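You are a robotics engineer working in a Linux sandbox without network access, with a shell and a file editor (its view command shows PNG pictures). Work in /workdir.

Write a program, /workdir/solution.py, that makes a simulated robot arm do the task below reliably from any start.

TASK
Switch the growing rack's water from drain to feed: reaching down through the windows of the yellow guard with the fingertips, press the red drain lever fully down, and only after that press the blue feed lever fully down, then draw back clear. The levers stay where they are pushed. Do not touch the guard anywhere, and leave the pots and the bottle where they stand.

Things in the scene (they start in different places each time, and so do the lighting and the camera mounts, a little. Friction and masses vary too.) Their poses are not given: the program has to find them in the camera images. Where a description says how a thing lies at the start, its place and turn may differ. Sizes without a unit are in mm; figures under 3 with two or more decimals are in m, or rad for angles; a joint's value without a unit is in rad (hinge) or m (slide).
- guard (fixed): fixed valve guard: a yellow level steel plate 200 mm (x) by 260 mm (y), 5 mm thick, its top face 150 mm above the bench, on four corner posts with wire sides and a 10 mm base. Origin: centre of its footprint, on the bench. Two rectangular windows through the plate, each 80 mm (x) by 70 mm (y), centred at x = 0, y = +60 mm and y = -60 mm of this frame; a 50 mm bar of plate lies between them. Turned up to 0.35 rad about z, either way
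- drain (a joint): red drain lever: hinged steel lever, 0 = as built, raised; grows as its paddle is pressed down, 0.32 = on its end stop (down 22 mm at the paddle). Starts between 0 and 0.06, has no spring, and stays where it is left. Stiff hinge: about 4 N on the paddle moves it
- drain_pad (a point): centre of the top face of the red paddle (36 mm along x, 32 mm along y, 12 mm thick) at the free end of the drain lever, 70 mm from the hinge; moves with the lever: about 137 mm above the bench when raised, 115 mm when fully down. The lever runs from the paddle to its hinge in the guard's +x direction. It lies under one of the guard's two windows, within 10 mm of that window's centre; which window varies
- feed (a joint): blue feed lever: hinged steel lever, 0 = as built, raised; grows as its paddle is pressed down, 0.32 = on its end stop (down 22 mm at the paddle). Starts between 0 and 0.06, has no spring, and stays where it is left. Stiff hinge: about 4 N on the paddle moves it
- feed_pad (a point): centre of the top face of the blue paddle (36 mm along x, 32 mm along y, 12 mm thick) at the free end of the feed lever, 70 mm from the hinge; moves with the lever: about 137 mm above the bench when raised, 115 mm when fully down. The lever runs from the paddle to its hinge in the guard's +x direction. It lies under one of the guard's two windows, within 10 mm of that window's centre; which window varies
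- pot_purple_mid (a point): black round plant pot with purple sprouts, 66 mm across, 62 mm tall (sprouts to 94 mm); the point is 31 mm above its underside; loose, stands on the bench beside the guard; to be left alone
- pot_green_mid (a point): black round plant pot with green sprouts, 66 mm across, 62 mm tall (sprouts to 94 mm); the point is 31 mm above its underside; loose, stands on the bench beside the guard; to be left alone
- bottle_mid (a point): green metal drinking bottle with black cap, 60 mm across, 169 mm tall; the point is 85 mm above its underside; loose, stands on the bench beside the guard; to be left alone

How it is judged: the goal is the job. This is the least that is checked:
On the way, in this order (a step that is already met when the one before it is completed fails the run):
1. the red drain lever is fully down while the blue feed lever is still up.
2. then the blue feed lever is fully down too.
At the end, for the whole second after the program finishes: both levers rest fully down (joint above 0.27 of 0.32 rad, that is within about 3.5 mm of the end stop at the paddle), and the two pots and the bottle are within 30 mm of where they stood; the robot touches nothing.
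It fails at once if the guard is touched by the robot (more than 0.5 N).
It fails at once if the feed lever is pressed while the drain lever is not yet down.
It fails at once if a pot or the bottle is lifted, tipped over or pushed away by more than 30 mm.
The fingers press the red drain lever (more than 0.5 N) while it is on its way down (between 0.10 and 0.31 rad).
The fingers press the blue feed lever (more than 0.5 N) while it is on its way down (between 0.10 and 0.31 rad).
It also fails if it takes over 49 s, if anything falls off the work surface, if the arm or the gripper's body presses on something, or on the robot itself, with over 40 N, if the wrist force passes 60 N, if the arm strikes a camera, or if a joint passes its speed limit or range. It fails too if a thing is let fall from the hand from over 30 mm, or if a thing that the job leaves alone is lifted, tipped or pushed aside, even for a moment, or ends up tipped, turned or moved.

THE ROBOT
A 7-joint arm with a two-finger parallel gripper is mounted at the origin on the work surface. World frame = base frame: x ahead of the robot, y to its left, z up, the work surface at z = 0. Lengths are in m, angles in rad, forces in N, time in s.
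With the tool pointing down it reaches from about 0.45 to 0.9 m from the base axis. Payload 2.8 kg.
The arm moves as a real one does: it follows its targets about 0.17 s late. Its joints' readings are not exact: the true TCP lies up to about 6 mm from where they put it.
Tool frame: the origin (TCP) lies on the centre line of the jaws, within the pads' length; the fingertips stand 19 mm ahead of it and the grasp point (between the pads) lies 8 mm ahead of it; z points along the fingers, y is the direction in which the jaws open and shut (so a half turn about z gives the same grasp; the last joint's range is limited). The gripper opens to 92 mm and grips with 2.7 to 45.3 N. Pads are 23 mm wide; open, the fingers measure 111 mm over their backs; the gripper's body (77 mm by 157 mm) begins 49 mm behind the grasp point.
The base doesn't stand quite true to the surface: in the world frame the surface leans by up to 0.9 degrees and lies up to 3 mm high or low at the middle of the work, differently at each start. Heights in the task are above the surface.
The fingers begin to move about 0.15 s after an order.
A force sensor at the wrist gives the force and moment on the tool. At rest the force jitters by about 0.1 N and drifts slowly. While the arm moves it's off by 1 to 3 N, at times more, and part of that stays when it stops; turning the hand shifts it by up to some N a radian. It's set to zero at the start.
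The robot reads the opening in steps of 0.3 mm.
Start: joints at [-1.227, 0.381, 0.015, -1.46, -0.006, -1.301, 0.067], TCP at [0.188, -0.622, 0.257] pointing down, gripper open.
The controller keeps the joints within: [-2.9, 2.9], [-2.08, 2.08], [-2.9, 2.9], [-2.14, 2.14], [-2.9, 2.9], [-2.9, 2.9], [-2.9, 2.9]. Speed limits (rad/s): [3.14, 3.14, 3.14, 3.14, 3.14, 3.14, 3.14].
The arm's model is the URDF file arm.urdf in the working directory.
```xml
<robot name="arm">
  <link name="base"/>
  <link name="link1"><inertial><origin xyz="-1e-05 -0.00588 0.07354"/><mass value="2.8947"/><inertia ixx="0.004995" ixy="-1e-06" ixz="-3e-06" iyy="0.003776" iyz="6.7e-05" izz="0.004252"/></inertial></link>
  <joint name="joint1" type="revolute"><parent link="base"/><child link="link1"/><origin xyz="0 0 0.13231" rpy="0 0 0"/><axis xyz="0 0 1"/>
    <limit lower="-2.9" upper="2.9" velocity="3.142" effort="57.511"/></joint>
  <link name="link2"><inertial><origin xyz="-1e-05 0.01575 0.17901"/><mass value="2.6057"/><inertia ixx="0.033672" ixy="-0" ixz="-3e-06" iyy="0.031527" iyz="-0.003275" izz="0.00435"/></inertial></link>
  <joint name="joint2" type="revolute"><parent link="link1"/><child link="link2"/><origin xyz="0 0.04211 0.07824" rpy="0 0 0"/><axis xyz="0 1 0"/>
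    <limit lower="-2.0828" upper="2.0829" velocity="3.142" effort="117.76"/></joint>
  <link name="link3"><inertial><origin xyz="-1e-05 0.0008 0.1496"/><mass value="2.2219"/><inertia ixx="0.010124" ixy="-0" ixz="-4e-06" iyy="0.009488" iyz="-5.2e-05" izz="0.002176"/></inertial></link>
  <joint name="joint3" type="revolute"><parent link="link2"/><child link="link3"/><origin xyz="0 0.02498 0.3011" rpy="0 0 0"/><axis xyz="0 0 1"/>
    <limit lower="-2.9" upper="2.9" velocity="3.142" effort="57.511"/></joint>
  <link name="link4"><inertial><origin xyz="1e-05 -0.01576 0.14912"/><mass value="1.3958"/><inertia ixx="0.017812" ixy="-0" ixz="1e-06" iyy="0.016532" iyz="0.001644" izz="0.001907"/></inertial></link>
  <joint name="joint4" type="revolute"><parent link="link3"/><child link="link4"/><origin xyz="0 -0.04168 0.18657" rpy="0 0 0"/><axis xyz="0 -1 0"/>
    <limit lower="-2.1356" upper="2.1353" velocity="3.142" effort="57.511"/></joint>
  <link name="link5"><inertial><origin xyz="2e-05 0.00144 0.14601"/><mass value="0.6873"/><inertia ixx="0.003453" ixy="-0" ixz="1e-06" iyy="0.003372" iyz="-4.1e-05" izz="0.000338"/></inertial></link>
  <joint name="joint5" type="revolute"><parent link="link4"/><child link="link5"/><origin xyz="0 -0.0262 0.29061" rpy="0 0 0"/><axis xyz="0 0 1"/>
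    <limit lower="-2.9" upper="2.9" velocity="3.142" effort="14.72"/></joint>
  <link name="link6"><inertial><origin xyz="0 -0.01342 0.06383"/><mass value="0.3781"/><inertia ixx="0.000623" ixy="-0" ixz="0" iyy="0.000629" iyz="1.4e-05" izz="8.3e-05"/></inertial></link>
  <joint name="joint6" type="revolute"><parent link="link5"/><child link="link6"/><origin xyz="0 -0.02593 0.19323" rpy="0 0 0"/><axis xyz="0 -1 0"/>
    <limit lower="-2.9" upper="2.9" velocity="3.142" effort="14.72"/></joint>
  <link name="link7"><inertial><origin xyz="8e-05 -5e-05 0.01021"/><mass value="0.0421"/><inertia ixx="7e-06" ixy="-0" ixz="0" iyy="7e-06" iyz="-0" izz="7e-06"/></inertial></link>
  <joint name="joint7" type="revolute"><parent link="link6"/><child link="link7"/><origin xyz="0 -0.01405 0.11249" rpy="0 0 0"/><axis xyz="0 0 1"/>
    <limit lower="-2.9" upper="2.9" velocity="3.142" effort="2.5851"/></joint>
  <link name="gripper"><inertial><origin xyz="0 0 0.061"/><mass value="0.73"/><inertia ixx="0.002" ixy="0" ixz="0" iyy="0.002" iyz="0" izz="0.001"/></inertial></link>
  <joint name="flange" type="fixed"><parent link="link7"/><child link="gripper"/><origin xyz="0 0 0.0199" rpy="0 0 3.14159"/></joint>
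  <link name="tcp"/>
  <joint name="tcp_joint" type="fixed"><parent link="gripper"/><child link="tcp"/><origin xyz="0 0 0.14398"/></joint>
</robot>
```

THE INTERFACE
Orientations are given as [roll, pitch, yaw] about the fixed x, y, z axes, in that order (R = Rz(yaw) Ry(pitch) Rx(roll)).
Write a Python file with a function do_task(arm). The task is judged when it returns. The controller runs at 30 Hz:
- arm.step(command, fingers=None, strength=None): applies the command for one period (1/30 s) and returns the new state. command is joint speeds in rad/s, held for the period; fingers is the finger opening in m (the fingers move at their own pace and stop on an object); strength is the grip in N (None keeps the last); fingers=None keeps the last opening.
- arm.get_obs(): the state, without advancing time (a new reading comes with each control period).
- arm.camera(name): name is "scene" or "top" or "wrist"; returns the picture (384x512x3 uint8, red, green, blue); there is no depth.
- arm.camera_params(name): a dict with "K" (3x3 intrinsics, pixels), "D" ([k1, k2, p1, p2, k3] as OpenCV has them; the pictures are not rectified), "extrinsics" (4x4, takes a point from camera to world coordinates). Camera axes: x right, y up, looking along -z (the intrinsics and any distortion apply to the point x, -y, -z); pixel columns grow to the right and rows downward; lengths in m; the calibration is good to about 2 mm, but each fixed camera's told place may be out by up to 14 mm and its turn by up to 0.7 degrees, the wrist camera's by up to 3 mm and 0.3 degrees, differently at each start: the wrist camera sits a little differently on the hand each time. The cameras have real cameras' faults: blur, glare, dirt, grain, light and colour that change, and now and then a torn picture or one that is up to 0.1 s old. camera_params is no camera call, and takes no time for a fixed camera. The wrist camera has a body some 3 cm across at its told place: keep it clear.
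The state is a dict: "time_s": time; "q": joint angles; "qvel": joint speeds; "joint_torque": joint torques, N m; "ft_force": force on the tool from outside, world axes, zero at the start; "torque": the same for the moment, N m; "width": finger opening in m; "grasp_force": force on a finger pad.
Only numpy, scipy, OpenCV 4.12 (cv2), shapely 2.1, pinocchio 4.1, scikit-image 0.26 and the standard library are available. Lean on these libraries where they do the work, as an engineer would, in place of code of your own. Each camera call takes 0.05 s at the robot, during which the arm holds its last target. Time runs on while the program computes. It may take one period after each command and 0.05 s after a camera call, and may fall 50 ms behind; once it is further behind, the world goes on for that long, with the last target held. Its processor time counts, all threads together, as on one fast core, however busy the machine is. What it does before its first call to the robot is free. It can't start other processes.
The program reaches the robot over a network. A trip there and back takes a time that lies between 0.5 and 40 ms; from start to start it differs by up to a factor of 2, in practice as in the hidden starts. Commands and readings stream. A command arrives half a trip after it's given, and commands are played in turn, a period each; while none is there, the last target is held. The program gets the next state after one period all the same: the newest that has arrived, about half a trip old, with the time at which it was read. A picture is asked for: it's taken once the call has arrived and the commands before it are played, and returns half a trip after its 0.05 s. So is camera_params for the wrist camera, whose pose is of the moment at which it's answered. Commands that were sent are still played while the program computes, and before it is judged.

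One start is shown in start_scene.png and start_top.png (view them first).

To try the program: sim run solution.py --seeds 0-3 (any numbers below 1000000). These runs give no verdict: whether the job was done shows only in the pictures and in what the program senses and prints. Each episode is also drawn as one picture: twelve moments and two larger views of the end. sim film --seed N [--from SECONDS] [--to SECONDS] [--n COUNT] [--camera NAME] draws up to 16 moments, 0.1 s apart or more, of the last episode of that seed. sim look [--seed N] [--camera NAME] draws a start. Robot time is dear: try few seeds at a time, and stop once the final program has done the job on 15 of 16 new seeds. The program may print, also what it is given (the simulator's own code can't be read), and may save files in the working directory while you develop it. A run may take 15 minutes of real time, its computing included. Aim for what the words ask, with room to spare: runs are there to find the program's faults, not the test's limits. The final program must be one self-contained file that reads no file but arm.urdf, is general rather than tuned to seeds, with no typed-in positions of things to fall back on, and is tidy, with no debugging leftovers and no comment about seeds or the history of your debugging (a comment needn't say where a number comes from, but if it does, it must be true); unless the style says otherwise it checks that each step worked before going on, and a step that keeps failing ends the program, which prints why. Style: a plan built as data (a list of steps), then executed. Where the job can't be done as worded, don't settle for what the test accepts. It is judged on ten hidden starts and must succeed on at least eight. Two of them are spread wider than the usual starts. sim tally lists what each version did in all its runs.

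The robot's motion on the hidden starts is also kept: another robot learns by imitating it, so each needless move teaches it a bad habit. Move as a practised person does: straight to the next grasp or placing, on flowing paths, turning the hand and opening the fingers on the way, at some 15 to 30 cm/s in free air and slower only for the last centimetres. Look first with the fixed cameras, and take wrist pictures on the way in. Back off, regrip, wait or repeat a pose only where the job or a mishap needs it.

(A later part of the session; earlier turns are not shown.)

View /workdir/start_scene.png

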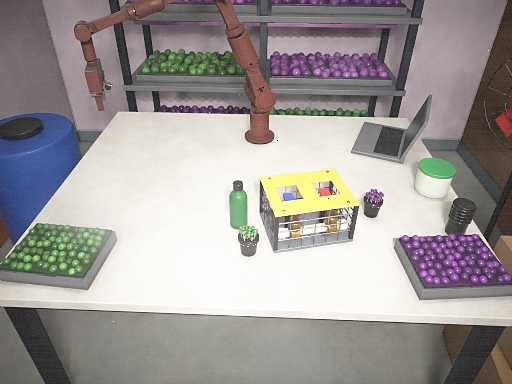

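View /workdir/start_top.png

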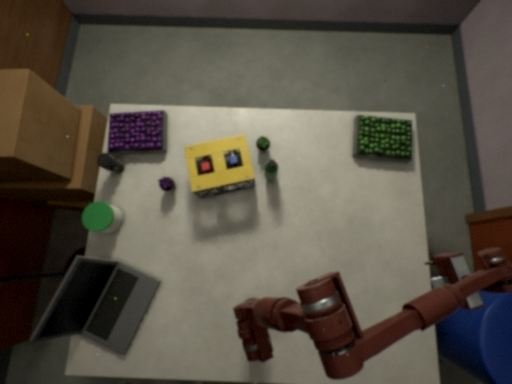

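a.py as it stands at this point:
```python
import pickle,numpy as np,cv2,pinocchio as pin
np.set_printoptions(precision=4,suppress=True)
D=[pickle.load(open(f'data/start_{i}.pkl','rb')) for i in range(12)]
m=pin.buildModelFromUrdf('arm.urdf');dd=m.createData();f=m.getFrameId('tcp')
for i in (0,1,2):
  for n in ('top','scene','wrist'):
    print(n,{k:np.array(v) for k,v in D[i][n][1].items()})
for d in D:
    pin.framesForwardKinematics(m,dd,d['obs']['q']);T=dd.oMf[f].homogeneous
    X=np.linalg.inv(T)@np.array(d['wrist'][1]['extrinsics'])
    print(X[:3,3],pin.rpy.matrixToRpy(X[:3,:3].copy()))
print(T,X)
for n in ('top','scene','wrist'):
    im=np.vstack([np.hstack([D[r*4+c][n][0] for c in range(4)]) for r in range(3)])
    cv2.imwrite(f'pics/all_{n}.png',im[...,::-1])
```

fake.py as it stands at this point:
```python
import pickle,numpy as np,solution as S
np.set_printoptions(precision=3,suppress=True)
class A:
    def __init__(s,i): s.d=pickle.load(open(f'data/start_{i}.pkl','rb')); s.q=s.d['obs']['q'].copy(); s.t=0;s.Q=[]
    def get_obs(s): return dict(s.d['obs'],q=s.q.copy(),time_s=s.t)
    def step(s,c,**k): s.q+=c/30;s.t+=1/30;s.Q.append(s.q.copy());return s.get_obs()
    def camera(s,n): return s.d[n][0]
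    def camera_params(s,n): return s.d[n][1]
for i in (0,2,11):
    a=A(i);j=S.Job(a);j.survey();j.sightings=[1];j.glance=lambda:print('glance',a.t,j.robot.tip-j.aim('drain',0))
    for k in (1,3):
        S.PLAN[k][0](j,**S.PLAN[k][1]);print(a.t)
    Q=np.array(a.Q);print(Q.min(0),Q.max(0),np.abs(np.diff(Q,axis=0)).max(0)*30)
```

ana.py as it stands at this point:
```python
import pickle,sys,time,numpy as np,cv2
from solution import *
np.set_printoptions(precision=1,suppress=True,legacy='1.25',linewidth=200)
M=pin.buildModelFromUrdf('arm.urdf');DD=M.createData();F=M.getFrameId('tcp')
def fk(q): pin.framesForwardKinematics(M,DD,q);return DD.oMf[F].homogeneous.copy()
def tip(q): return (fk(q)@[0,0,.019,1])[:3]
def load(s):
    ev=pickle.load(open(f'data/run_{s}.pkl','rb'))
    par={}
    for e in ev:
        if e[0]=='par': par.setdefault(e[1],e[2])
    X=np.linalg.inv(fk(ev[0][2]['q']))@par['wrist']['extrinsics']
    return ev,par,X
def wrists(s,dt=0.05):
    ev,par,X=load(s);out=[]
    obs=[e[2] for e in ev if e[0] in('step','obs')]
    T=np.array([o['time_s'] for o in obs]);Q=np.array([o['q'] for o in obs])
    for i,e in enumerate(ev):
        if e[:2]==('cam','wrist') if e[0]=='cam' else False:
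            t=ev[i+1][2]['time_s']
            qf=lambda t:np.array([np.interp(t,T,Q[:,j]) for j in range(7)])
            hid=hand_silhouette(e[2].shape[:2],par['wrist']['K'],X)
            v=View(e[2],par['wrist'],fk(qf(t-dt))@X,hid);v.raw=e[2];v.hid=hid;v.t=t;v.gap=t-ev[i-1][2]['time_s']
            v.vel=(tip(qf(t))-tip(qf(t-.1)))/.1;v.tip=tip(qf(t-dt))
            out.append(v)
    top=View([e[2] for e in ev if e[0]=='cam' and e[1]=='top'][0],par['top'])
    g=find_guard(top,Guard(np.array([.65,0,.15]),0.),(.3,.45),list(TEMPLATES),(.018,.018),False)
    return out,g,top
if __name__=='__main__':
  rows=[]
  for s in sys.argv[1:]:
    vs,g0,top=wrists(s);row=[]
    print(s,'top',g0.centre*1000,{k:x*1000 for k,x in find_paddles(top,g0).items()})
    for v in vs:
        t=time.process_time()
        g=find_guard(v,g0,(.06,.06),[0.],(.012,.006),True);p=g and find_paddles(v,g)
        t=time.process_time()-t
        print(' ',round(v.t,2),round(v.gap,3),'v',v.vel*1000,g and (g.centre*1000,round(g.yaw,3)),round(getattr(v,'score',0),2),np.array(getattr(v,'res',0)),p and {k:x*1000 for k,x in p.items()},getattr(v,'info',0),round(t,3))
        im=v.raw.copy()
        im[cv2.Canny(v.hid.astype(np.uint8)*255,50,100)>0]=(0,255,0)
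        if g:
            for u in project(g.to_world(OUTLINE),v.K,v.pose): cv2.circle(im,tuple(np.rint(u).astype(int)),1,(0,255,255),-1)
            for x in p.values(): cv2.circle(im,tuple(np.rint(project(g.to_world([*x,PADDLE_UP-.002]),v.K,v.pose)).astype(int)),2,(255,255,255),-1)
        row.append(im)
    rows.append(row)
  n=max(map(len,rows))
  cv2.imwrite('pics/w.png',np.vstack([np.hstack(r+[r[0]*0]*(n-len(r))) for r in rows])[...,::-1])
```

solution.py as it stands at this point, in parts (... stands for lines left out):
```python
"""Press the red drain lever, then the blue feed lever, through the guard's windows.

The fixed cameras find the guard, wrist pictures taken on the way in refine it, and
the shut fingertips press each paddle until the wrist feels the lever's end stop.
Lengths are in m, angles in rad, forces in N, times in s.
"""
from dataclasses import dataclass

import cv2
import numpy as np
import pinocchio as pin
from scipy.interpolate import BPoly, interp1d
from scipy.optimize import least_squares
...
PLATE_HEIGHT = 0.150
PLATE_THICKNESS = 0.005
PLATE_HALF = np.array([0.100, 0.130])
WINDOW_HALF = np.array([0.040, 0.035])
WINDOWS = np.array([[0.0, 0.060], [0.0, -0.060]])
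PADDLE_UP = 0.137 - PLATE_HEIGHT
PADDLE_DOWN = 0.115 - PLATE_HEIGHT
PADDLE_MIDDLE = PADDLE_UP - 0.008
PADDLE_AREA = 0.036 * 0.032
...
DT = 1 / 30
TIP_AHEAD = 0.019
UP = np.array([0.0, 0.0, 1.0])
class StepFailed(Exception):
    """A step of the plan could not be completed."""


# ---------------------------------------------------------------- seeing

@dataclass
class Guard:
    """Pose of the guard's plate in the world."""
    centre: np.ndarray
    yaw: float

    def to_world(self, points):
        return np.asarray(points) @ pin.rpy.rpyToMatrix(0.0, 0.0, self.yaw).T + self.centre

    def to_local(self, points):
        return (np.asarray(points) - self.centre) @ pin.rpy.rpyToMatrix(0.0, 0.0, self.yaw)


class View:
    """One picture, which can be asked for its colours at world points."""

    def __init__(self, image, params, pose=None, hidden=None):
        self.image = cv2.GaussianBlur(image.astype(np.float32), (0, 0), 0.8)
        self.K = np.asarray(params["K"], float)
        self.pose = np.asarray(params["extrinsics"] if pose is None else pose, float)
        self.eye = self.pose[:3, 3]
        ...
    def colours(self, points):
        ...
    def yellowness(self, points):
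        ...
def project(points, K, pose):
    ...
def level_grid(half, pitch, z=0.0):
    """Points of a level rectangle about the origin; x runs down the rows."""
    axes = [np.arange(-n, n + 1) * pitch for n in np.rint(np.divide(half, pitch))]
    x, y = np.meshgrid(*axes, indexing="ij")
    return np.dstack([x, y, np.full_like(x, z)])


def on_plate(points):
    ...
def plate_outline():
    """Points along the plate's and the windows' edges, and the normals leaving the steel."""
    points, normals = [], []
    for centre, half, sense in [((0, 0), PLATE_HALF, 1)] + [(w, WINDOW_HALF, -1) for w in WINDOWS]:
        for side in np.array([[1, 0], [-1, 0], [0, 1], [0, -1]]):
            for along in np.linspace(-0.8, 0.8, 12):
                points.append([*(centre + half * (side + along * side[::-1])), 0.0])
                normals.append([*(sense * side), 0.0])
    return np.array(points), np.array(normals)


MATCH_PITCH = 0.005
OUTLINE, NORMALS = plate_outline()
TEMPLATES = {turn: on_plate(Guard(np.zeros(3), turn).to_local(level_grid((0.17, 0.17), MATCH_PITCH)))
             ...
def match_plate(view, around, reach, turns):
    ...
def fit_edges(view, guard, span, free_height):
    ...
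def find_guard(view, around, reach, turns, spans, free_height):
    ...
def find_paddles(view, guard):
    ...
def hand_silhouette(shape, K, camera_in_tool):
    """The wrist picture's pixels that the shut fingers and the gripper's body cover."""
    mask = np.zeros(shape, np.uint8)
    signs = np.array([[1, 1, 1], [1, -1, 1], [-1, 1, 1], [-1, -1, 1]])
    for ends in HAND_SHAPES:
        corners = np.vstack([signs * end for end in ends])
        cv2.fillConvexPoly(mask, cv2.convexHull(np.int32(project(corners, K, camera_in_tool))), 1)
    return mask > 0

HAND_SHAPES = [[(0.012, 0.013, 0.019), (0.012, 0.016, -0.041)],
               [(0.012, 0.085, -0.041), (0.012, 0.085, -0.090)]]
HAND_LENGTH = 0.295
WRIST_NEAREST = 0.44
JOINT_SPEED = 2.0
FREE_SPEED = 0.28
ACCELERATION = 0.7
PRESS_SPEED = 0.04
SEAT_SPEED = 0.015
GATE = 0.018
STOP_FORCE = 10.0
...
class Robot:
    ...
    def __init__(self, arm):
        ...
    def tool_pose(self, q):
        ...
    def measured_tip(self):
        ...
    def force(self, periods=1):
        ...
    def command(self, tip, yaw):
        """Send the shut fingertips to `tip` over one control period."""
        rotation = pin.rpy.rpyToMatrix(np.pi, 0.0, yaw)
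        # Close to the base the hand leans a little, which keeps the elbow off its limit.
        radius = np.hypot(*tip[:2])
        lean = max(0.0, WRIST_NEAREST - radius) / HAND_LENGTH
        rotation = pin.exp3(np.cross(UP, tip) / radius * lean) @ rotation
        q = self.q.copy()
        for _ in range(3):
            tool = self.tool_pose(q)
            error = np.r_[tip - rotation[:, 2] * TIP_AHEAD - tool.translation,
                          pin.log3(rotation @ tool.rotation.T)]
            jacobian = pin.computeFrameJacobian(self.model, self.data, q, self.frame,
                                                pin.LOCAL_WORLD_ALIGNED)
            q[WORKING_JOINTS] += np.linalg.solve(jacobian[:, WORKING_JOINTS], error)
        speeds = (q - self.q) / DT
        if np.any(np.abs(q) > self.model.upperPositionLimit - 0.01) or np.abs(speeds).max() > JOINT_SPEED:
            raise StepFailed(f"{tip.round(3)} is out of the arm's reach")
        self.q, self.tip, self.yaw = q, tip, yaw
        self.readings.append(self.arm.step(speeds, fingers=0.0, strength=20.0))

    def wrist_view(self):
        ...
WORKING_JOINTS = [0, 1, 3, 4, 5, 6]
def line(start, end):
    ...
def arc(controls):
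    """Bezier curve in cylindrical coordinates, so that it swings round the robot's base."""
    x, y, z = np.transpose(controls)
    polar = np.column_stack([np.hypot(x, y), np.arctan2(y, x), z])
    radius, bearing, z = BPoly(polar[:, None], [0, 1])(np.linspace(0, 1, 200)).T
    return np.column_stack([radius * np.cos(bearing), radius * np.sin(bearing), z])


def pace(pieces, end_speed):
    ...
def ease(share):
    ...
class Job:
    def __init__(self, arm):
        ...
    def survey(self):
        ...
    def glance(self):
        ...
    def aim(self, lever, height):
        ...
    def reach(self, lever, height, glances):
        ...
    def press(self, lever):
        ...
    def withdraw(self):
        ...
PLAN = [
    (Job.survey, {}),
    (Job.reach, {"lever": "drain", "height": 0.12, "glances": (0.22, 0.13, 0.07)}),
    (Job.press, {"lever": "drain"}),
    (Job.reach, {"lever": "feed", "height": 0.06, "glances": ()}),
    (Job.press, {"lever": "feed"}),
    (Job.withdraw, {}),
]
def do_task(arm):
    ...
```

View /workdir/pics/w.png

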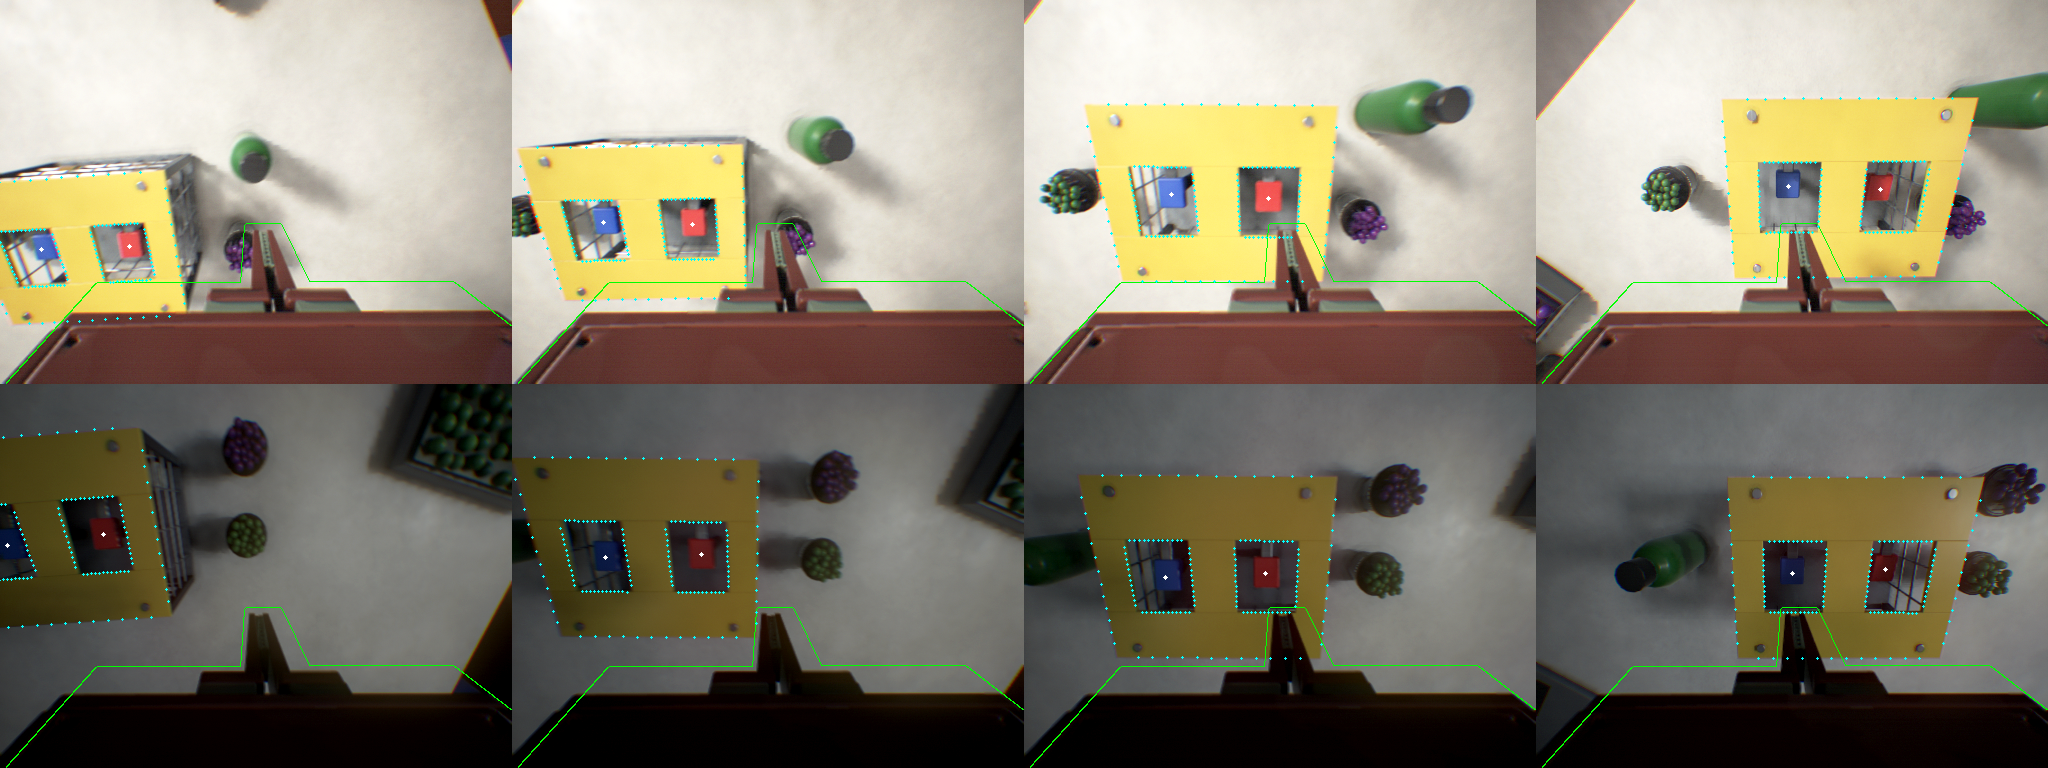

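```bash
cd /workdir; cat > solution.py <<'E'
"""Press the red drain lever, then the blue feed lever, through the guard's windows.

The fixed cameras find the guard, wrist pictures taken on the way in refine it, and
the shut fingertips press each paddle until the wrist feels the lever's end stop.
Lengths are in m, angles in rad, forces in N, times in s.
"""
from dataclasses import dataclass
from typing import Callable, Optional

import cv2
import numpy as np
import pinocchio as pin
from scipy.interpolate import BPoly, interp1d
from scipy.optimize import least_squares

cv2.setNumThreads(1)

# The guard, in a frame whose origin is the middle of the plate's top face.
PLATE_HEIGHT = 0.150
PLATE_THICKNESS = 0.005
PLATE_HALF = np.array([0.100, 0.130])
WINDOW_HALF = np.array([0.040, 0.035])
WINDOWS = np.array([[0.0, 0.060], [0.0, -0.060]])
PADDLE_UP = 0.137 - PLATE_HEIGHT
PADDLE_DOWN = 0.115 - PLATE_HEIGHT
PADDLE_MIDDLE = PADDLE_UP - 0.008
PADDLE_AREA = 0.036 * 0.032
OTHER_LEVER = {"drain": "feed", "feed": "drain"}

# The robot.
DT = 1 / 30
UP = np.array([0.0, 0.0, 1.0])
WORKING_JOINTS = [0, 1, 3, 4, 5, 6]  # the upper arm's roll is held still
JOINT_SPEED = 2.0
TIP_AHEAD = 0.019                    # TCP to fingertips
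HAND_LENGTH = 0.295                  # wrist joint to fingertips
WRIST_NEAREST = 0.44                 # least distance of the wrist joint from the base axis
# Fingers and gripper body, each as two cross-sections (half x, half y, z) in the tool frame.
HAND_SHAPES = [[(0.012, 0.013, 0.019), (0.012, 0.016, -0.041)],
               [(0.012, 0.085, -0.041), (0.012, 0.085, -0.090)]]

# Seeing.
SEARCH_MIDDLE = np.array([0.65, 0.0, PLATE_HEIGHT])  # the reachable area ahead of the robot
SEARCH_HALF = (0.35, 0.45)
MATCH_PITCH = 0.005
TEMPLATE_HALF = 0.17
PADDLE_PITCH = 0.0015
CAMERA_TIME = 0.05
OLDEST_PICTURE = 0.1
GLANCES = (0.22, 0.13, 0.06)         # path left to go at each wrist picture

# Moving. Heights are those of the fingertips above the plate.
FREE_SPEED = 0.28
PRESS_SPEED = 0.045
SEAT_SPEED = 0.018
ACCELERATION = 0.7
SWING_HEIGHT = 0.12
CLEAR_HEIGHT = 0.09
HOP_HEIGHT = 0.06
GATE_HEIGHT = 0.018                  # below this the fingers move only up and down
READY_HEIGHT = PADDLE_UP + 0.006
AIM_SETBACK = np.array([0.002, 0.0])  # a sinking paddle bears on the fingers' hinge-side edge
AIM_RANGE = np.array([0.008, 0.006])  # how far from a window's centre the fingers may go

# Pressing.
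STOP_FORCE = 9.0
STOP_BAND = 0.009                    # the end stop must be felt this near to PADDLE_DOWN
BLOCKED_FORCE = 20.0
ATTEMPTS = 3


class StepFailed(Exception):
    """A step of the plan did not work."""


# ---------------------------------------------------------------- seeing

@dataclass
class Guard:
    """Pose of the guard's plate in the world."""
    centre: np.ndarray
    yaw: float

    def to_world(self, points):
        return np.asarray(points) @ pin.rpy.rpyToMatrix(0.0, 0.0, self.yaw).T + self.centre

    def to_local(self, points):
        return (np.asarray(points) - self.centre) @ pin.rpy.rpyToMatrix(0.0, 0.0, self.yaw)


class View:
    """One picture, which can be asked for its colours at world points."""

    def __init__(self, image, params, hidden=None):
        self.image = cv2.GaussianBlur(image.astype(np.float32), (0, 0), 0.8)
        self.K = np.asarray(params["K"], float)
        self.pose = np.asarray(params["extrinsics"], float)
        if np.any(params["D"]):
            self.image = cv2.undistort(self.image, self.K, np.asarray(params["D"], float))
        if hidden is not None:
            self.image[hidden] = np.nan

    def colours(self, points):
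        """Red, green and blue at a 2-D array of points; NaN where they are out of sight."""
        pixels = project(points, self.K, self.pose).astype(np.float32)
        return cv2.split(cv2.remap(self.image, pixels, None, cv2.INTER_LINEAR,
                                   borderValue=(np.nan,) * 3))

    def yellowness(self, points):
        red, green, blue = self.colours(points)
        return np.maximum(np.minimum(red, green) - blue, 0)


def project(points, K, pose):
    rays = (points - pose[:3, 3]) @ (pose[:3, :3] * [1, -1, -1]) @ np.transpose(K)
    return rays[..., :2] / np.maximum(rays[..., 2:], 1e-3)


def hand_silhouette(shape, K, camera_in_tool):
    """The wrist picture's pixels that the shut fingers and the gripper's body cover."""
    mask = np.zeros(shape, np.uint8)
    signs = np.array([[1, 1, 1], [1, -1, 1], [-1, 1, 1], [-1, -1, 1]])
    for sections in HAND_SHAPES:
        corners = project(np.vstack([signs * section for section in sections]), K, camera_in_tool)
        cv2.fillConvexPoly(mask, cv2.convexHull(np.int32(corners)), 1)
    return mask > 0


def level_grid(half, pitch, z=0.0):
    """Points of a level rectangle about the origin; x runs down the rows."""
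    axes = [np.arange(-n, n + 1) * pitch for n in np.rint(np.divide(half, pitch))]
    x, y = np.meshgrid(*axes, indexing="ij")
    return np.dstack([x, y, np.full_like(x, z)])


def plate_template(turn):
    """The turned plate from above: 1 on the steel, 0 round it and in the windows."""
    grid = level_grid([TEMPLATE_HALF] * 2, MATCH_PITCH)
    xy = Guard(np.zeros(3), turn).to_local(grid)[..., :2]
    steel = np.all(np.abs(xy) < PLATE_HALF, axis=-1)
    for window in WINDOWS:
        steel &= np.any(np.abs(xy - window) > WINDOW_HALF, axis=-1)
    return steel.astype(np.float32)


def plate_outline():
    """Points along the plate's and the windows' edges, and the normals leaving the steel."""
    points, normals = [], []
    for centre, half, sense in [((0, 0), PLATE_HALF, 1)] + [(w, WINDOW_HALF, -1) for w in WINDOWS]:
        for side in np.array([[1, 0], [-1, 0], [0, 1], [0, -1]]):
            for along in np.linspace(-0.8, 0.8, 12):
                points.append([*(centre + half * (side + along * side[::-1])), 0.0])
                normals.append([*(sense * side), 0.0])
    return np.array(points), np.array(normals)


TEMPLATES = {turn: plate_template(turn) for turn in np.arange(-15, 16) * 0.1}
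OUTLINE, NORMALS = plate_outline()


def match_plate(view, around, reach, turns):
    """Rough plate pose: the best template match within `reach` of the pose `around`, or None."""
    yellow = view.yellowness(around.to_world(level_grid(np.add(reach, TEMPLATE_HALF), MATCH_PITCH)))
    seen = np.isfinite(yellow)
    if not seen.any():
        return None
    yellow[~seen] = yellow[seen].mean()
    scores = np.array([cv2.matchTemplate(yellow, TEMPLATES[turn], cv2.TM_CCOEFF) for turn in turns])
    best, *cell = np.unravel_index(scores.argmax(), scores.shape)
    template = TEMPLATES[turns[best]]
    patch = tuple(slice(first, first + len(template)) for first in cell)
    yellow, seen = yellow[patch], seen[patch]
    if seen.mean() < 0.25:
        return None
    if cv2.matchTemplate(yellow[seen], template[seen], cv2.TM_CCOEFF_NORMED).item() < 0.55:
        return None
    shift = (cell - np.array(scores.shape[1:]) // 2) * MATCH_PITCH
    return Guard(around.to_world([*shift, 0.0]), around.yaw + turns[best])


def fit_edges(view, guard, span, free_height):
    """Plate pose fitted to the colour edges within `span` of its outline, or None."""
    eye = guard.to_local(view.pose[:3, 3])
    outline = OUTLINE.copy()
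    # Where the plate's side faces the camera, its lower edge is the silhouette.
    outline[np.sum((eye - outline) * NORMALS, axis=1) > 0, 2] = -PLATE_THICKNESS
    across = np.linspace(-span, span, 41)
    yellow = view.yellowness(guard.to_world(outline[:, None] + NORMALS[:, None] * across[:, None]))
    yellow[np.isnan(yellow).any(axis=1)] = 0.0
    contrast = yellow[:, :8].mean(axis=1) - yellow[:, -8:].mean(axis=1)
    good = contrast > max(2.0, 0.4 * np.percentile(contrast, 85))
    if good.mean() < 0.3:
        return None
    fall = np.maximum(yellow[good, :-2] - yellow[good, 2:], 0) ** 3
    offsets = fall @ across[1:-1] / fall.sum(axis=1)

    # How each edge point moves with the plate's x, y and turn, colour bleed, and height.
    point, normal = outline[good], NORMALS[good]
    columns = [normal[:, :2], np.cross(point, normal)[:, 2], np.ones(len(point))]
    if free_height:
        columns.append(np.sum((point - eye) * normal, axis=1) / eye[2])
    slopes = np.column_stack(columns)
    if np.linalg.matrix_rank(slopes) < slopes.shape[1]:
        return None
    fit = least_squares(lambda move: slopes @ move - offsets, np.zeros(slopes.shape[1]),
                        lambda move: slopes.copy(), loss="soft_l1", f_scale=0.0007, max_nfev=15)
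    if np.median(np.abs(fit.fun)) > span / 4:
        return None
    shift = [*fit.x[:2], fit.x[4] if free_height else 0.0]
    return Guard(guard.to_world(shift), guard.yaw + fit.x[2])


def find_guard(view, around, reach, turns, spans, free_height):
    guard = match_plate(view, around, reach, turns)
    for span in spans:
        guard = guard and fit_edges(view, guard, span, free_height)
    return guard


def find_paddles(view, guard):
    """Guard-frame xy of each paddle that is in plain sight, by lever name."""
    patch = level_grid(WINDOW_HALF - 0.002, PADDLE_PITCH, PADDLE_MIDDLE)
    grid = np.hstack([patch + [*window, 0.0] for window in WINDOWS])
    red, green, blue = view.colours(guard.to_world(grid))
    light = red + green + blue + 30
    tints = {"drain": (red - green - np.abs(green - blue)) / light,
             "feed": (blue - np.maximum(red, green)) / light}
    found = {}
    for lever, tint in tints.items():
        tint = cv2.blur(np.nan_to_num(tint), (3, 3))
        coloured = np.uint8(tint > max(np.percentile(tint, 98) / 2, 0.015))
        count, labels, stats, _ = cv2.connectedComponentsWithStats(coloured)
        if count > 1:
            blob = labels == 1 + stats[1:, cv2.CC_STAT_AREA].argmax()
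            if 0.35 < blob.sum() * PADDLE_PITCH ** 2 / PADDLE_AREA < 2.5:
                found[lever] = grid[blob, :2].mean(axis=0)
    return found


def fuse(sightings):
    """The guard pose that best explains (pose, hand velocity) sightings, and how many agree.

    An old picture shows the guard displaced along the hand's velocity, so each
    picture's age is fitted along with the guard's place.
    """
    centres = np.array([guard.centre for guard, _ in sightings])
    velocities = np.array([velocity for _, velocity in sightings])
    count = len(sightings)

    def misses(unknowns):
        return unknowns[:3] + unknowns[3:, None] * velocities - centres

    fit = least_squares(lambda x: np.r_[misses(x).ravel() / 0.0015, x[3:] / DT],
                        np.r_[np.median(centres, axis=0), [DT / 2] * count],
                        bounds=([-np.inf] * 3 + [0.0] * count, [np.inf] * 3 + [OLDEST_PICTURE] * count),
                        loss="soft_l1", x_scale="jac", max_nfev=20)
    agreeing = np.sum(np.linalg.norm(misses(fit.x), axis=1) < 0.004)
    return Guard(fit.x[:3], np.median([guard.yaw for guard, _ in sightings])), agreeing


# ---------------------------------------------------------------- moving

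class Robot:
    """The arm, steered by the place of its shut fingertips and the heading of its hand."""

    def __init__(self, arm):
        self.arm = arm
        self.model = pin.buildModelFromUrdf("arm.urdf")
        self.data = self.model.createData()
        self.frame = self.model.getFrameId("tcp")
        self.readings = [arm.get_obs()]
        self.q = np.array(self.readings[0]["q"])
        tool = self.tool_pose(self.q)
        self.tip = tool.act(UP * TIP_AHEAD)
        self.yaw = np.arctan2(tool.rotation[1, 0], tool.rotation[0, 0])
        self.wrist_params = arm.camera_params("wrist")
        self.camera_in_tool = tool.inverse().homogeneous @ self.wrist_params["extrinsics"]

    def tool_pose(self, q):
        pin.framesForwardKinematics(self.model, self.data, q)
        return self.data.oMf[self.frame].copy()

    def measured_tool(self, ago):
        recent = self.readings[-10:]
        times = [reading["time_s"] for reading in recent]
        joints = np.transpose([reading["q"] for reading in recent])
        return self.tool_pose(np.array([np.interp(times[-1] - ago, times, joint) for joint in joints]))

    def measured_tip(self, ago=0.0):
        return self.measured_tool(ago).act(UP * TIP_AHEAD)

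    def measured_velocity(self, ago=0.0):
        return (self.measured_tip(ago) - self.measured_tip(ago + 2 * DT)) / (2 * DT)

    def upward_force(self, periods=1):
        return np.mean([reading["ft_force"][2] for reading in self.readings[-periods:]])

    def fixed_view(self, name):
        return View(self.arm.camera(name), self.arm.camera_params(name))

    def wrist_view(self):
        image = self.arm.camera("wrist")
        self.readings.append(self.arm.get_obs())
        pose = self.measured_tool(CAMERA_TIME).homogeneous @ self.camera_in_tool
        hidden = hand_silhouette(image.shape[:2], self.wrist_params["K"], self.camera_in_tool)
        return View(image, {**self.wrist_params, "extrinsics": pose}, hidden)

    def command(self, tip, yaw):
        """Send the fingertips to `tip` over one control period."""
        # Close to the base the hand leans a little, which keeps the elbow off its limit.
        radius = np.hypot(*tip[:2])
        lean = max(0.0, WRIST_NEAREST - radius) / HAND_LENGTH
        rotation = pin.exp3(np.cross(UP, tip) / radius * lean) @ pin.rpy.rpyToMatrix(np.pi, 0.0, yaw)
        q = self.q.copy()
        for _ in range(3):
            tool = self.tool_pose(q)
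            error = np.r_[tip - rotation[:, 2] * TIP_AHEAD - tool.translation,
                          pin.log3(rotation @ tool.rotation.T)]
            jacobian = pin.computeFrameJacobian(self.model, self.data, q, self.frame,
                                                pin.LOCAL_WORLD_ALIGNED)
            q[WORKING_JOINTS] += np.linalg.solve(jacobian[:, WORKING_JOINTS], error)
        speeds = (q - self.q) / DT
        if np.any(np.abs(q) > self.model.upperPositionLimit - 0.01) or np.abs(speeds).max() > JOINT_SPEED:
            raise StepFailed(f"{tip.round(3)} is out of the arm's reach")
        self.q, self.tip, self.yaw = q, tip, yaw
        self.readings.append(self.arm.step(speeds, fingers=0.0, strength=20.0))


def line(start, end):
    return np.linspace(start, end, 200)


def arc(controls):
    """Bezier curve in cylindrical coordinates, so that it swings round the robot's base."""
    x, y, z = np.transpose(controls)
    polar = np.column_stack([np.hypot(x, y), np.arctan2(y, x), z])
    radius, bearing, z = BPoly(polar[:, None], [0, 1])(np.linspace(0, 1, 400)).T
    return np.column_stack([radius * np.cos(bearing), radius * np.sin(bearing), z])


def pace(pieces, end_speed):
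    """One point per control period along a path, from rest, and the distance left at each."""
    path = np.vstack(pieces)
    path = path[np.r_[True, np.linalg.norm(np.diff(path, axis=0), axis=1) > 1e-7]]
    gaps = np.linalg.norm(np.diff(path, axis=0), axis=1)
    gone = np.r_[0.0, gaps.cumsum()]
    bend = np.linalg.norm(np.gradient(np.gradient(path, gone, axis=0), gone, axis=0), axis=1)
    # Squared speed: limited in the bends, then by speeding up, then by braking.
    squared = np.minimum(FREE_SPEED ** 2, ACCELERATION / (bend + 1e-6))
    squared[[0, -1]] = 0.0, end_speed ** 2
    gain = 2 * ACCELERATION * gone
    squared = np.minimum.accumulate(squared - gain) + gain
    squared = np.minimum.accumulate((squared + gain)[::-1])[::-1] - gain
    speed = np.sqrt(np.maximum(squared, 0.0))
    times = np.r_[0.0, np.cumsum(2 * gaps / (speed[:-1] + speed[1:]))]
    ticks = np.linspace(0.0, times[-1], int(np.ceil(times[-1] / DT)) + 1)[1:]
    return interp1d(times, path, axis=0)(ticks), gone[-1] - np.interp(ticks, times, gone)


def ease(share):
    share = min(share, 1.0)
    return share * share * (3 - 2 * share)


# ---------------------------------------------------------------- the job

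class Job:
    """What is known of the scene, and the actions that the plan is made of."""

    def __init__(self, arm):
        self.robot = Robot(arm)
        self.guard = None
        self.confirmed = False  # whether two wrist pictures agree on the guard's pose
        self.sightings = []
        self.paddles = {lever: [] for lever in OTHER_LEVER}

    def note_paddles(self, view, guard):
        for lever, place in find_paddles(view, guard).items():
            self.paddles[lever].append(place)

    def window(self, lever):
        """The centre of a lever's window, by a vote of all sightings of both paddles."""
        votes = (sum(np.sign(y) for _, y in self.paddles[lever])
                 - sum(np.sign(y) for _, y in self.paddles[OTHER_LEVER[lever]]))
        if abs(votes) < 2:
            raise StepFailed("can't tell which paddle lies under which window")
        return WINDOWS[int(votes < 0)]

    def aim(self, lever, height):
        """The world point at `height` over the spot where a lever is to be pressed."""
        window = self.window(lever)
        places = [place for place in self.paddles[lever] if place[1] * window[1] > 0]
        offset = np.median(places or [window], axis=0) - AIM_SETBACK - window
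        return self.guard.to_world([*(window + np.clip(offset, -AIM_RANGE, AIM_RANGE)), height])

    def raised(self, height):
        """Where the fingertips are once they have risen to at least `height`."""
        x, y, z = self.robot.tip
        return np.array([x, y, max(z, self.guard.centre[2] + height)])

    def survey(self):
        """Find the guard and the paddles with the fixed cameras."""
        guards = []
        for name in ("top", "scene"):
            view = self.robot.fixed_view(name)
            guard = find_guard(view, Guard(SEARCH_MIDDLE, 0.0), SEARCH_HALF, list(TEMPLATES),
                               spans=(0.018, 0.018), free_height=False)
            if guard:
                guards.append(guard)
                self.note_paddles(view, guard)
        if not guards:
            raise StepFailed("neither fixed camera shows the guard")
        first, last = guards[0], guards[-1]
        if np.linalg.norm(first.centre - last.centre) > 0.10 or abs(first.yaw - last.yaw) > 0.2:
            raise StepFailed("the fixed cameras disagree about the guard")
        self.guard = Guard((first.centre + last.centre) / 2, (first.yaw + last.yaw) / 2)
        side = "left" if self.window("drain")[1] > 0 else "right"
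        print(f"Guard found; the drain lever is under its {side} window.")

    def glance(self):
        """Refine the guard and the paddles with one wrist picture."""
        view = self.robot.wrist_view()
        guard = find_guard(view, self.guard, (0.06, 0.06), [0.0], spans=(0.012, 0.007), free_height=True)
        if guard:
            self.note_paddles(view, guard)
            self.sightings.append((guard, self.robot.measured_velocity(CAMERA_TIME)))
            self.guard, agreeing = fuse(self.sightings)
            self.confirmed = agreeing >= 2

    def route(self, lever):
        """A path into a lever's window: a swing from up high, a hop from the other window."""
        start, gate = self.robot.tip, self.aim(lever, GATE_HEIGHT)
        down = line(gate, self.aim(lever, READY_HEIGHT))
        if np.linalg.norm((gate - start)[:2]) < WINDOW_HALF.max():
            over = np.r_[gate[:2], start[2]]
            return [arc([start, (over + gate) / 2, gate]), down]
        if self.guard.to_local(start)[2] > GATE_HEIGHT:
            over = self.aim(lever, SWING_HEIGHT)
            return [arc([start, over, over, gate]), down]
        out = self.raised(GATE_HEIGHT)
        return [line(start, out), arc([out, self.raised(HOP_HEIGHT), self.aim(lever, HOP_HEIGHT), gate]), down]

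    def reach(self, lever):
        """Bring the fingertips to just above a paddle, still sinking, ready to press."""
        robot = self.robot
        planned, start_yaw = self.aim(lever, 0.0), robot.yaw
        points, distances = pace(self.route(lever), PRESS_SPEED)
        glances = [] if self.confirmed else list(GLANCES)
        lead, shift = np.zeros(3), np.zeros(3)
        for index, (point, distance) in enumerate(zip(points, distances)):
            if glances and distance < glances[0]:
                glances.pop(0)
                self.glance()
            if distance < GLANCES[-1] and not self.confirmed:
                raise StepFailed("the wrist pictures don't confirm the guard's pose")
            if distance < GLANCES[-1] and robot.readings[-1]["width"] > 0.005:
                raise StepFailed("the fingers have not shut")
            # What the wrist pictures add is blended into the path through two lags.
            lead += 0.35 * (self.aim(lever, 0.0) - planned - lead)
            shift += 0.35 * (lead - shift)
            yaw = start_yaw + (self.guard.yaw - start_yaw) * ease(1.6 * index / len(points))
            robot.command(point + shift, robot.yaw + 0.25 * (yaw - robot.yaw))
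        if np.linalg.norm((robot.measured_tip() - self.aim(lever, 0.0))[:2]) > 0.012:
            raise StepFailed("the fingertips are not over the paddle")

    def press(self, lever):
        """Sink until the lever holds the fingers still at the height of its end stop."""
        robot = self.robot
        unloaded = robot.upward_force(periods=4)
        while True:
            to_go = self.guard.to_local(robot.tip)[2] - PADDLE_DOWN
            speed = np.interp(to_go, [0.001, 0.009], [SEAT_SPEED, PRESS_SPEED])
            robot.command(robot.tip - UP * speed * DT, robot.yaw)
            force = robot.upward_force() - unloaded
            above_stop = self.guard.to_local(robot.measured_tip())[2] - PADDLE_DOWN
            stalled = -robot.measured_velocity()[2] < SEAT_SPEED / 2
            if force > STOP_FORCE and stalled and above_stop < STOP_BAND:
                print(f"The {lever} lever is on its end stop ({force:.0f} N).")
                return
            if force > BLOCKED_FORCE:
                raise StepFailed(f"blocked {above_stop * 1000:.0f} mm above the end stop")
            if above_stop < -STOP_BAND or to_go < -2 * STOP_BAND:
                raise StepFailed("no end stop was felt")

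    def withdraw(self):
        """Rise straight up, clear of the guard."""
        robot = self.robot
        clear = self.raised(CLEAR_HEIGHT)
        if clear[2] - robot.tip[2] > 0.001:
            for point in pace([line(robot.tip, clear)], 0.0)[0]:
                robot.command(point, robot.yaw)
        if self.guard.to_local(robot.measured_tip())[2] < CLEAR_HEIGHT / 2:
            raise StepFailed("the hand has not come clear of the guard")

    def look_again(self):
        """After a mishap: back off and find the guard afresh from a standstill."""
        self.withdraw()
        for _ in range(10):
            self.robot.command(self.robot.tip, self.robot.yaw)
        self.sightings, self.confirmed = [], False
        for _ in GLANCES:
            self.glance()

    def reach_again(self, lever):
        self.look_again()
        self.reach(lever)

    def press_again(self, lever):
        self.reach_again(lever)
        self.press(lever)


@dataclass
class Step:
    name: str
    action: Callable
    arguments: tuple = ()
    retry: Optional[Callable] = None  # takes the action's place once that has failed


PLAN = [
    Step("find the guard", Job.survey),
    Step("reach the drain lever", Job.reach, ("drain",), Job.reach_again),
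    Step("press the drain lever", Job.press, ("drain",), Job.press_again),
    Step("reach the feed lever", Job.reach, ("feed",), Job.reach_again),
    Step("press the feed lever", Job.press, ("feed",), Job.press_again),
    Step("draw back", Job.withdraw),
]


def execute(step, job):
    """Try a step up to ATTEMPTS times, and tell whether it worked."""
    for action in [step.action] + [step.retry or step.action] * (ATTEMPTS - 1):
        try:
            action(job, *step.arguments)
            return True
        except StepFailed as reason:
            print(f"Could not {step.name}: {reason}.")
    return False


def do_task(arm):
    job = Job(arm)
    for step in PLAN:
        if not execute(step, job):
            print(f"Giving up after {ATTEMPTS} tries to {step.name}.")
            if job.guard:
                execute(PLAN[-1], job)
            return
    print("Both levers are down and the hand is clear.")
E
cat > ana.py <<'E'
# offline audit of logged runs
import pickle,sys,time,numpy as np,cv2
from solution import *
np.set_printoptions(precision=1,suppress=True,legacy='1.25',linewidth=200)
M=pin.buildModelFromUrdf('arm.urdf');DD=M.createData();F=M.getFrameId('tcp')
def fk(q): pin.framesForwardKinematics(M,DD,q);return DD.oMf[F].homogeneous.copy()
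def tip(q): return (fk(q)@[0,0,.019,1])[:3]
def load(s):
    ev=pickle.load(open(f'data/run_{s}.pkl','rb'));par={}
    for e in ev:
        if e[0]=='par': par.setdefault(e[1],e[2])
    return ev,par,np.linalg.inv(fk(ev[0][2]['q']))@par['wrist']['extrinsics']
def paddle_box(p,a):
    c=np.array([[x-.07,y,z] for x in(-.018,.018) for y in(-.016,.016) for z in(-.006,.006)])
    return c@pin.rpy.rpyToMatrix(0,-a,0).T+[p[0]+.07,p[1],PADDLE_UP-.006]
def soft(v,g,l,p):
    r,gg,b=cv2.split(v.raw.astype(np.float32));t=(r-gg-abs(gg-b)) if l=='drain' else b-np.maximum(r,gg)
    u=np.rint(project(g.to_world([*p,-.03]),v.K,v.pose)).astype(int);o=u-32
    t=t[o[1]:o[1]+64,o[0]:o[0]+64];t=cv2.resize(t,None,fx=6,fy=6,interpolation=cv2.INTER_CUBIC)
    return t>0.45*np.percentile(t,95),o
def iou(v,g,m,o,p,a):
    u=(project(g.to_world(paddle_box(p,a)),v.K,v.pose)-o+.5)*6-.5
    k=np.zeros(m.shape,np.uint8);cv2.fillConvexPoly(k,cv2.convexHull(np.int32(np.rint(u))),1);k=k>0
    return (k&m).sum()/(k|m).sum()
def views(s):
    ev,par,X=load(s);obs=[e[2] for e in ev if e[0] in('step','obs')]
    T=np.array([o['time_s'] for o in obs]);Q=np.array([o['q'] for o in obs]);vs=[]
    qf=lambda t:np.array([np.interp(t,T,Q[:,j]) for j in range(7)])
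    for i,e in enumerate(ev):
        if e[0]=='cam' and e[1]=='wrist':
            t=ev[i+1][2]['time_s']-.05
            P={**par['wrist'],'extrinsics':fk(qf(t))@X};h=hand_silhouette(e[2].shape[:2],par['wrist']['K'],X)
            v=View(e[2],P,h);v.raw=e[2];v.P=P;v.h=h;v.vel=(tip(qf(t))-tip(qf(t-2/30)))*15;vs.append(v)
    sc=View([e[2] for e in ev if e[0]=='cam' and e[1]=='scene'][0],par['scene'])
    return vs,find_guard(sc,Guard(SEARCH_MIDDLE,0.),SEARCH_HALF,list(TEMPLATES),(.018,.018),False),obs,T,Q
if __name__=='__main__':
  ims=[]
  for s in sys.argv[1:]:
    vs,g0,obs,T,Q=views(s)
    gs=[find_guard(v,g0,(.06,.06),[0.],(.012,.007),True) for v in vs];G=gs[-1]
    t=time.process_time();f,n=fuse([(g,v.vel) for g,v in zip(gs[:3],vs) if g]);t=time.process_time()-t
    print(s,'guard',G.centre*1000,round(G.yaw,2),'sightings',*[g and G.to_local(g.centre)*1000 for g in gs[:-1]],'fused',G.to_local(f.centre)*1000,n,round(t,3))
    P=G.to_local([tip(q) for q in Q]);Fz=np.array([o['ft_force'][2] for o in obs])
    k=max(i for i in range(3) if gs[i]);pad=find_paddles(vs[k],gs[k])
    for l,p in pad.items():
        w=WINDOWS[int(p[1]<0)];m=(P[:,2]<.003)&(P[:,1]*w[1]>0);idx=np.where(m)[0]
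        if not len(idx): print('   ',l,'not entered');continue
        clear=(WINDOW_HALF-[.012,.011]-abs(P[m,:2]-w)).min(0);lo=idx[P[m,2].argmin()]
        first=idx[np.argmax(Fz[idx]-Fz[idx[0]-3:idx[0]+1].mean()>1.8)]
        mm,o=soft(vs[-1],G,l,p);A=np.arange(0,.45,.005);sc=[iou(vs[-1],G,mm,o,p,a) for a in A]
        print('   ',l,'clear',clear*1000,'off paddle',(P[lo,:2]-p)*1000,'touch z %.1f stop z %.1f slideF %.1f peak %.1f'%(P[first,2]*1000,P[lo,2]*1000,np.median(Fz[first:lo]),Fz[m].max()),'seen angle %.2f (iou %.2f)'%(A[np.argmax(sc)],max(sc)))
    print('    over bar',round(P[(abs(P[:,1])<.036)&(abs(P[:,0])<.05),2].min()*1000) if ((abs(P[:,1])<.036)&(abs(P[:,0])<.05)).any() else None,'q4 min %.2f'%Q[:,3].min())
    ims.append(vs[-1].raw)
  ims+=[ims[0]*0]*(-len(ims)%4)
  cv2.imwrite('pics/w.png',np.vstack([np.hstack(ims[i:i+4]) for i in range(0,len(ims),4)])[...,::-1])
E
python3 ana.py 0 1
cat > fake.py <<'E'
# kinematic dry run: logged pictures, ideal arm, springy end stop
from ana import *
import solution as S
class A:
    def __init__(s,i,stop):
        s.ev,s.par,_=load(i);s.o=s.ev[0][2];s.q=s.o['q'].copy();s.c=s.q.copy();s.t=0;s.stop=stop;s.f=0;s.n=0
    def get_obs(s): return dict(s.o,q=s.q.copy(),time_s=s.t,width=0,ft_force=np.array([0,0,s.f]))
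    def step(s,c,**k):
        s.c+=c/30;s.t+=1/30;q=s.q+.2*(s.c-s.q)
        if tip(q)[2]>s.stop: s.q=q;s.f=0
        else: s.f=3500*(s.stop-tip(s.c)[2])
        return s.get_obs()
    def camera(s,n):
        s.t+=.05
        if n!='wrist': return [e[2] for e in s.ev if e[0]=='cam' and e[1]==n][0]
        X=np.linalg.inv(fk(s.o['q']))@s.par['wrist']['extrinsics'];v=s.v;pts=s.g.to_world([[.1,.1,0],[.1,-.1,0],[-.1,.1,0],[-.1,-.1,0]])
        H=cv2.getPerspectiveTransform(np.float32(project(pts,v.K,v.pose)),np.float32(project(pts,v.K,fk(s.q)@X)))
        return cv2.warpPerspective(v.raw,H,(512,384))
    def camera_params(s,n): return s.par[n]
for stop in (.117,.05,.135):
    a=A(0,stop);vs,g0,*_=views(0);a.v=vs[1];a.g=find_guard(a.v,g0,(.06,.06),[0.],(.012,.007),True)
    S.do_task(a);print(a.t,tip(a.q)*1000)
E
python3 fake.py
```

```text
0 guard [588.  -90.8 154. ] -0.66 sightings [-2.   0.3  0.4] [-5.5 11.5  0.8] [-1.4  1.1 -0.3] fused [-1.7  0.5  0.5] 3 0.004
    drain clear [21.4 17.9] off paddle [-7.5 -2.7] touch z -18.2 stop z -37.6 slideF 3.5 peak 12.1 seen angle 0.28 (iou 0.73)
    feed clear [26.9 20.3] off paddle [-6.2 -1.9] touch z -17.0 stop z -36.8 slideF 3.6 peak 12.9 seen angle 0.27 (iou 0.78)
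    over bar 42 q4 min -1.82
1 guard [530.7  16.9 151.8] 0.25 sightings [ 0.  11.6 -0.5] [-1.8  0.4 -0.7] [-1.   0.9 -1.6] fused [-2.1  0.9 -0.8] 3 0.004
    drain clear [24.8 20.8] off paddle [-4.2  1.5] touch z -15.9 stop z -37.3 slideF 3.7 peak 13.0 seen angle 0.28 (iou 0.70)
    feed clear [22.4 21.5] off paddle [-1.6 -0.2] touch z -14.6 stop z -36.9 slideF 3.7 peak 13.0 seen angle 0.29 (iou 0.80)
    over bar 41 q4 min -1.94
Guard found; the drain lever is under its right window.
The drain lever is on its end stop (12 N).
The feed lever is on its end stop (12 N).
Both levers are down and the hand is clear.
7.749999999999982 [628.  -33.3 232.7]
Guard found; the drain lever is under its right window.
Could not press the drain lever: no end stop was felt.
Could not press the drain lever: no end stop was felt.
Could not press the drain lever: no end stop was felt.
Giving up after 3 tries to press the drain lever.
12.516666666666636 [ 551.9 -132.5  233.1]
Guard found; the drain lever is under its right window.
Could not press the drain lever: blocked 17 mm above the end stop.
Could not press the drain lever: blocked 17 mm above the end stop.
Could not press the drain lever: blocked 15 mm above the end stop.
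Giving up after 3 tries to press the drain lever.
9.449999999999976 [ 551.8 -132.5  233.5]
```

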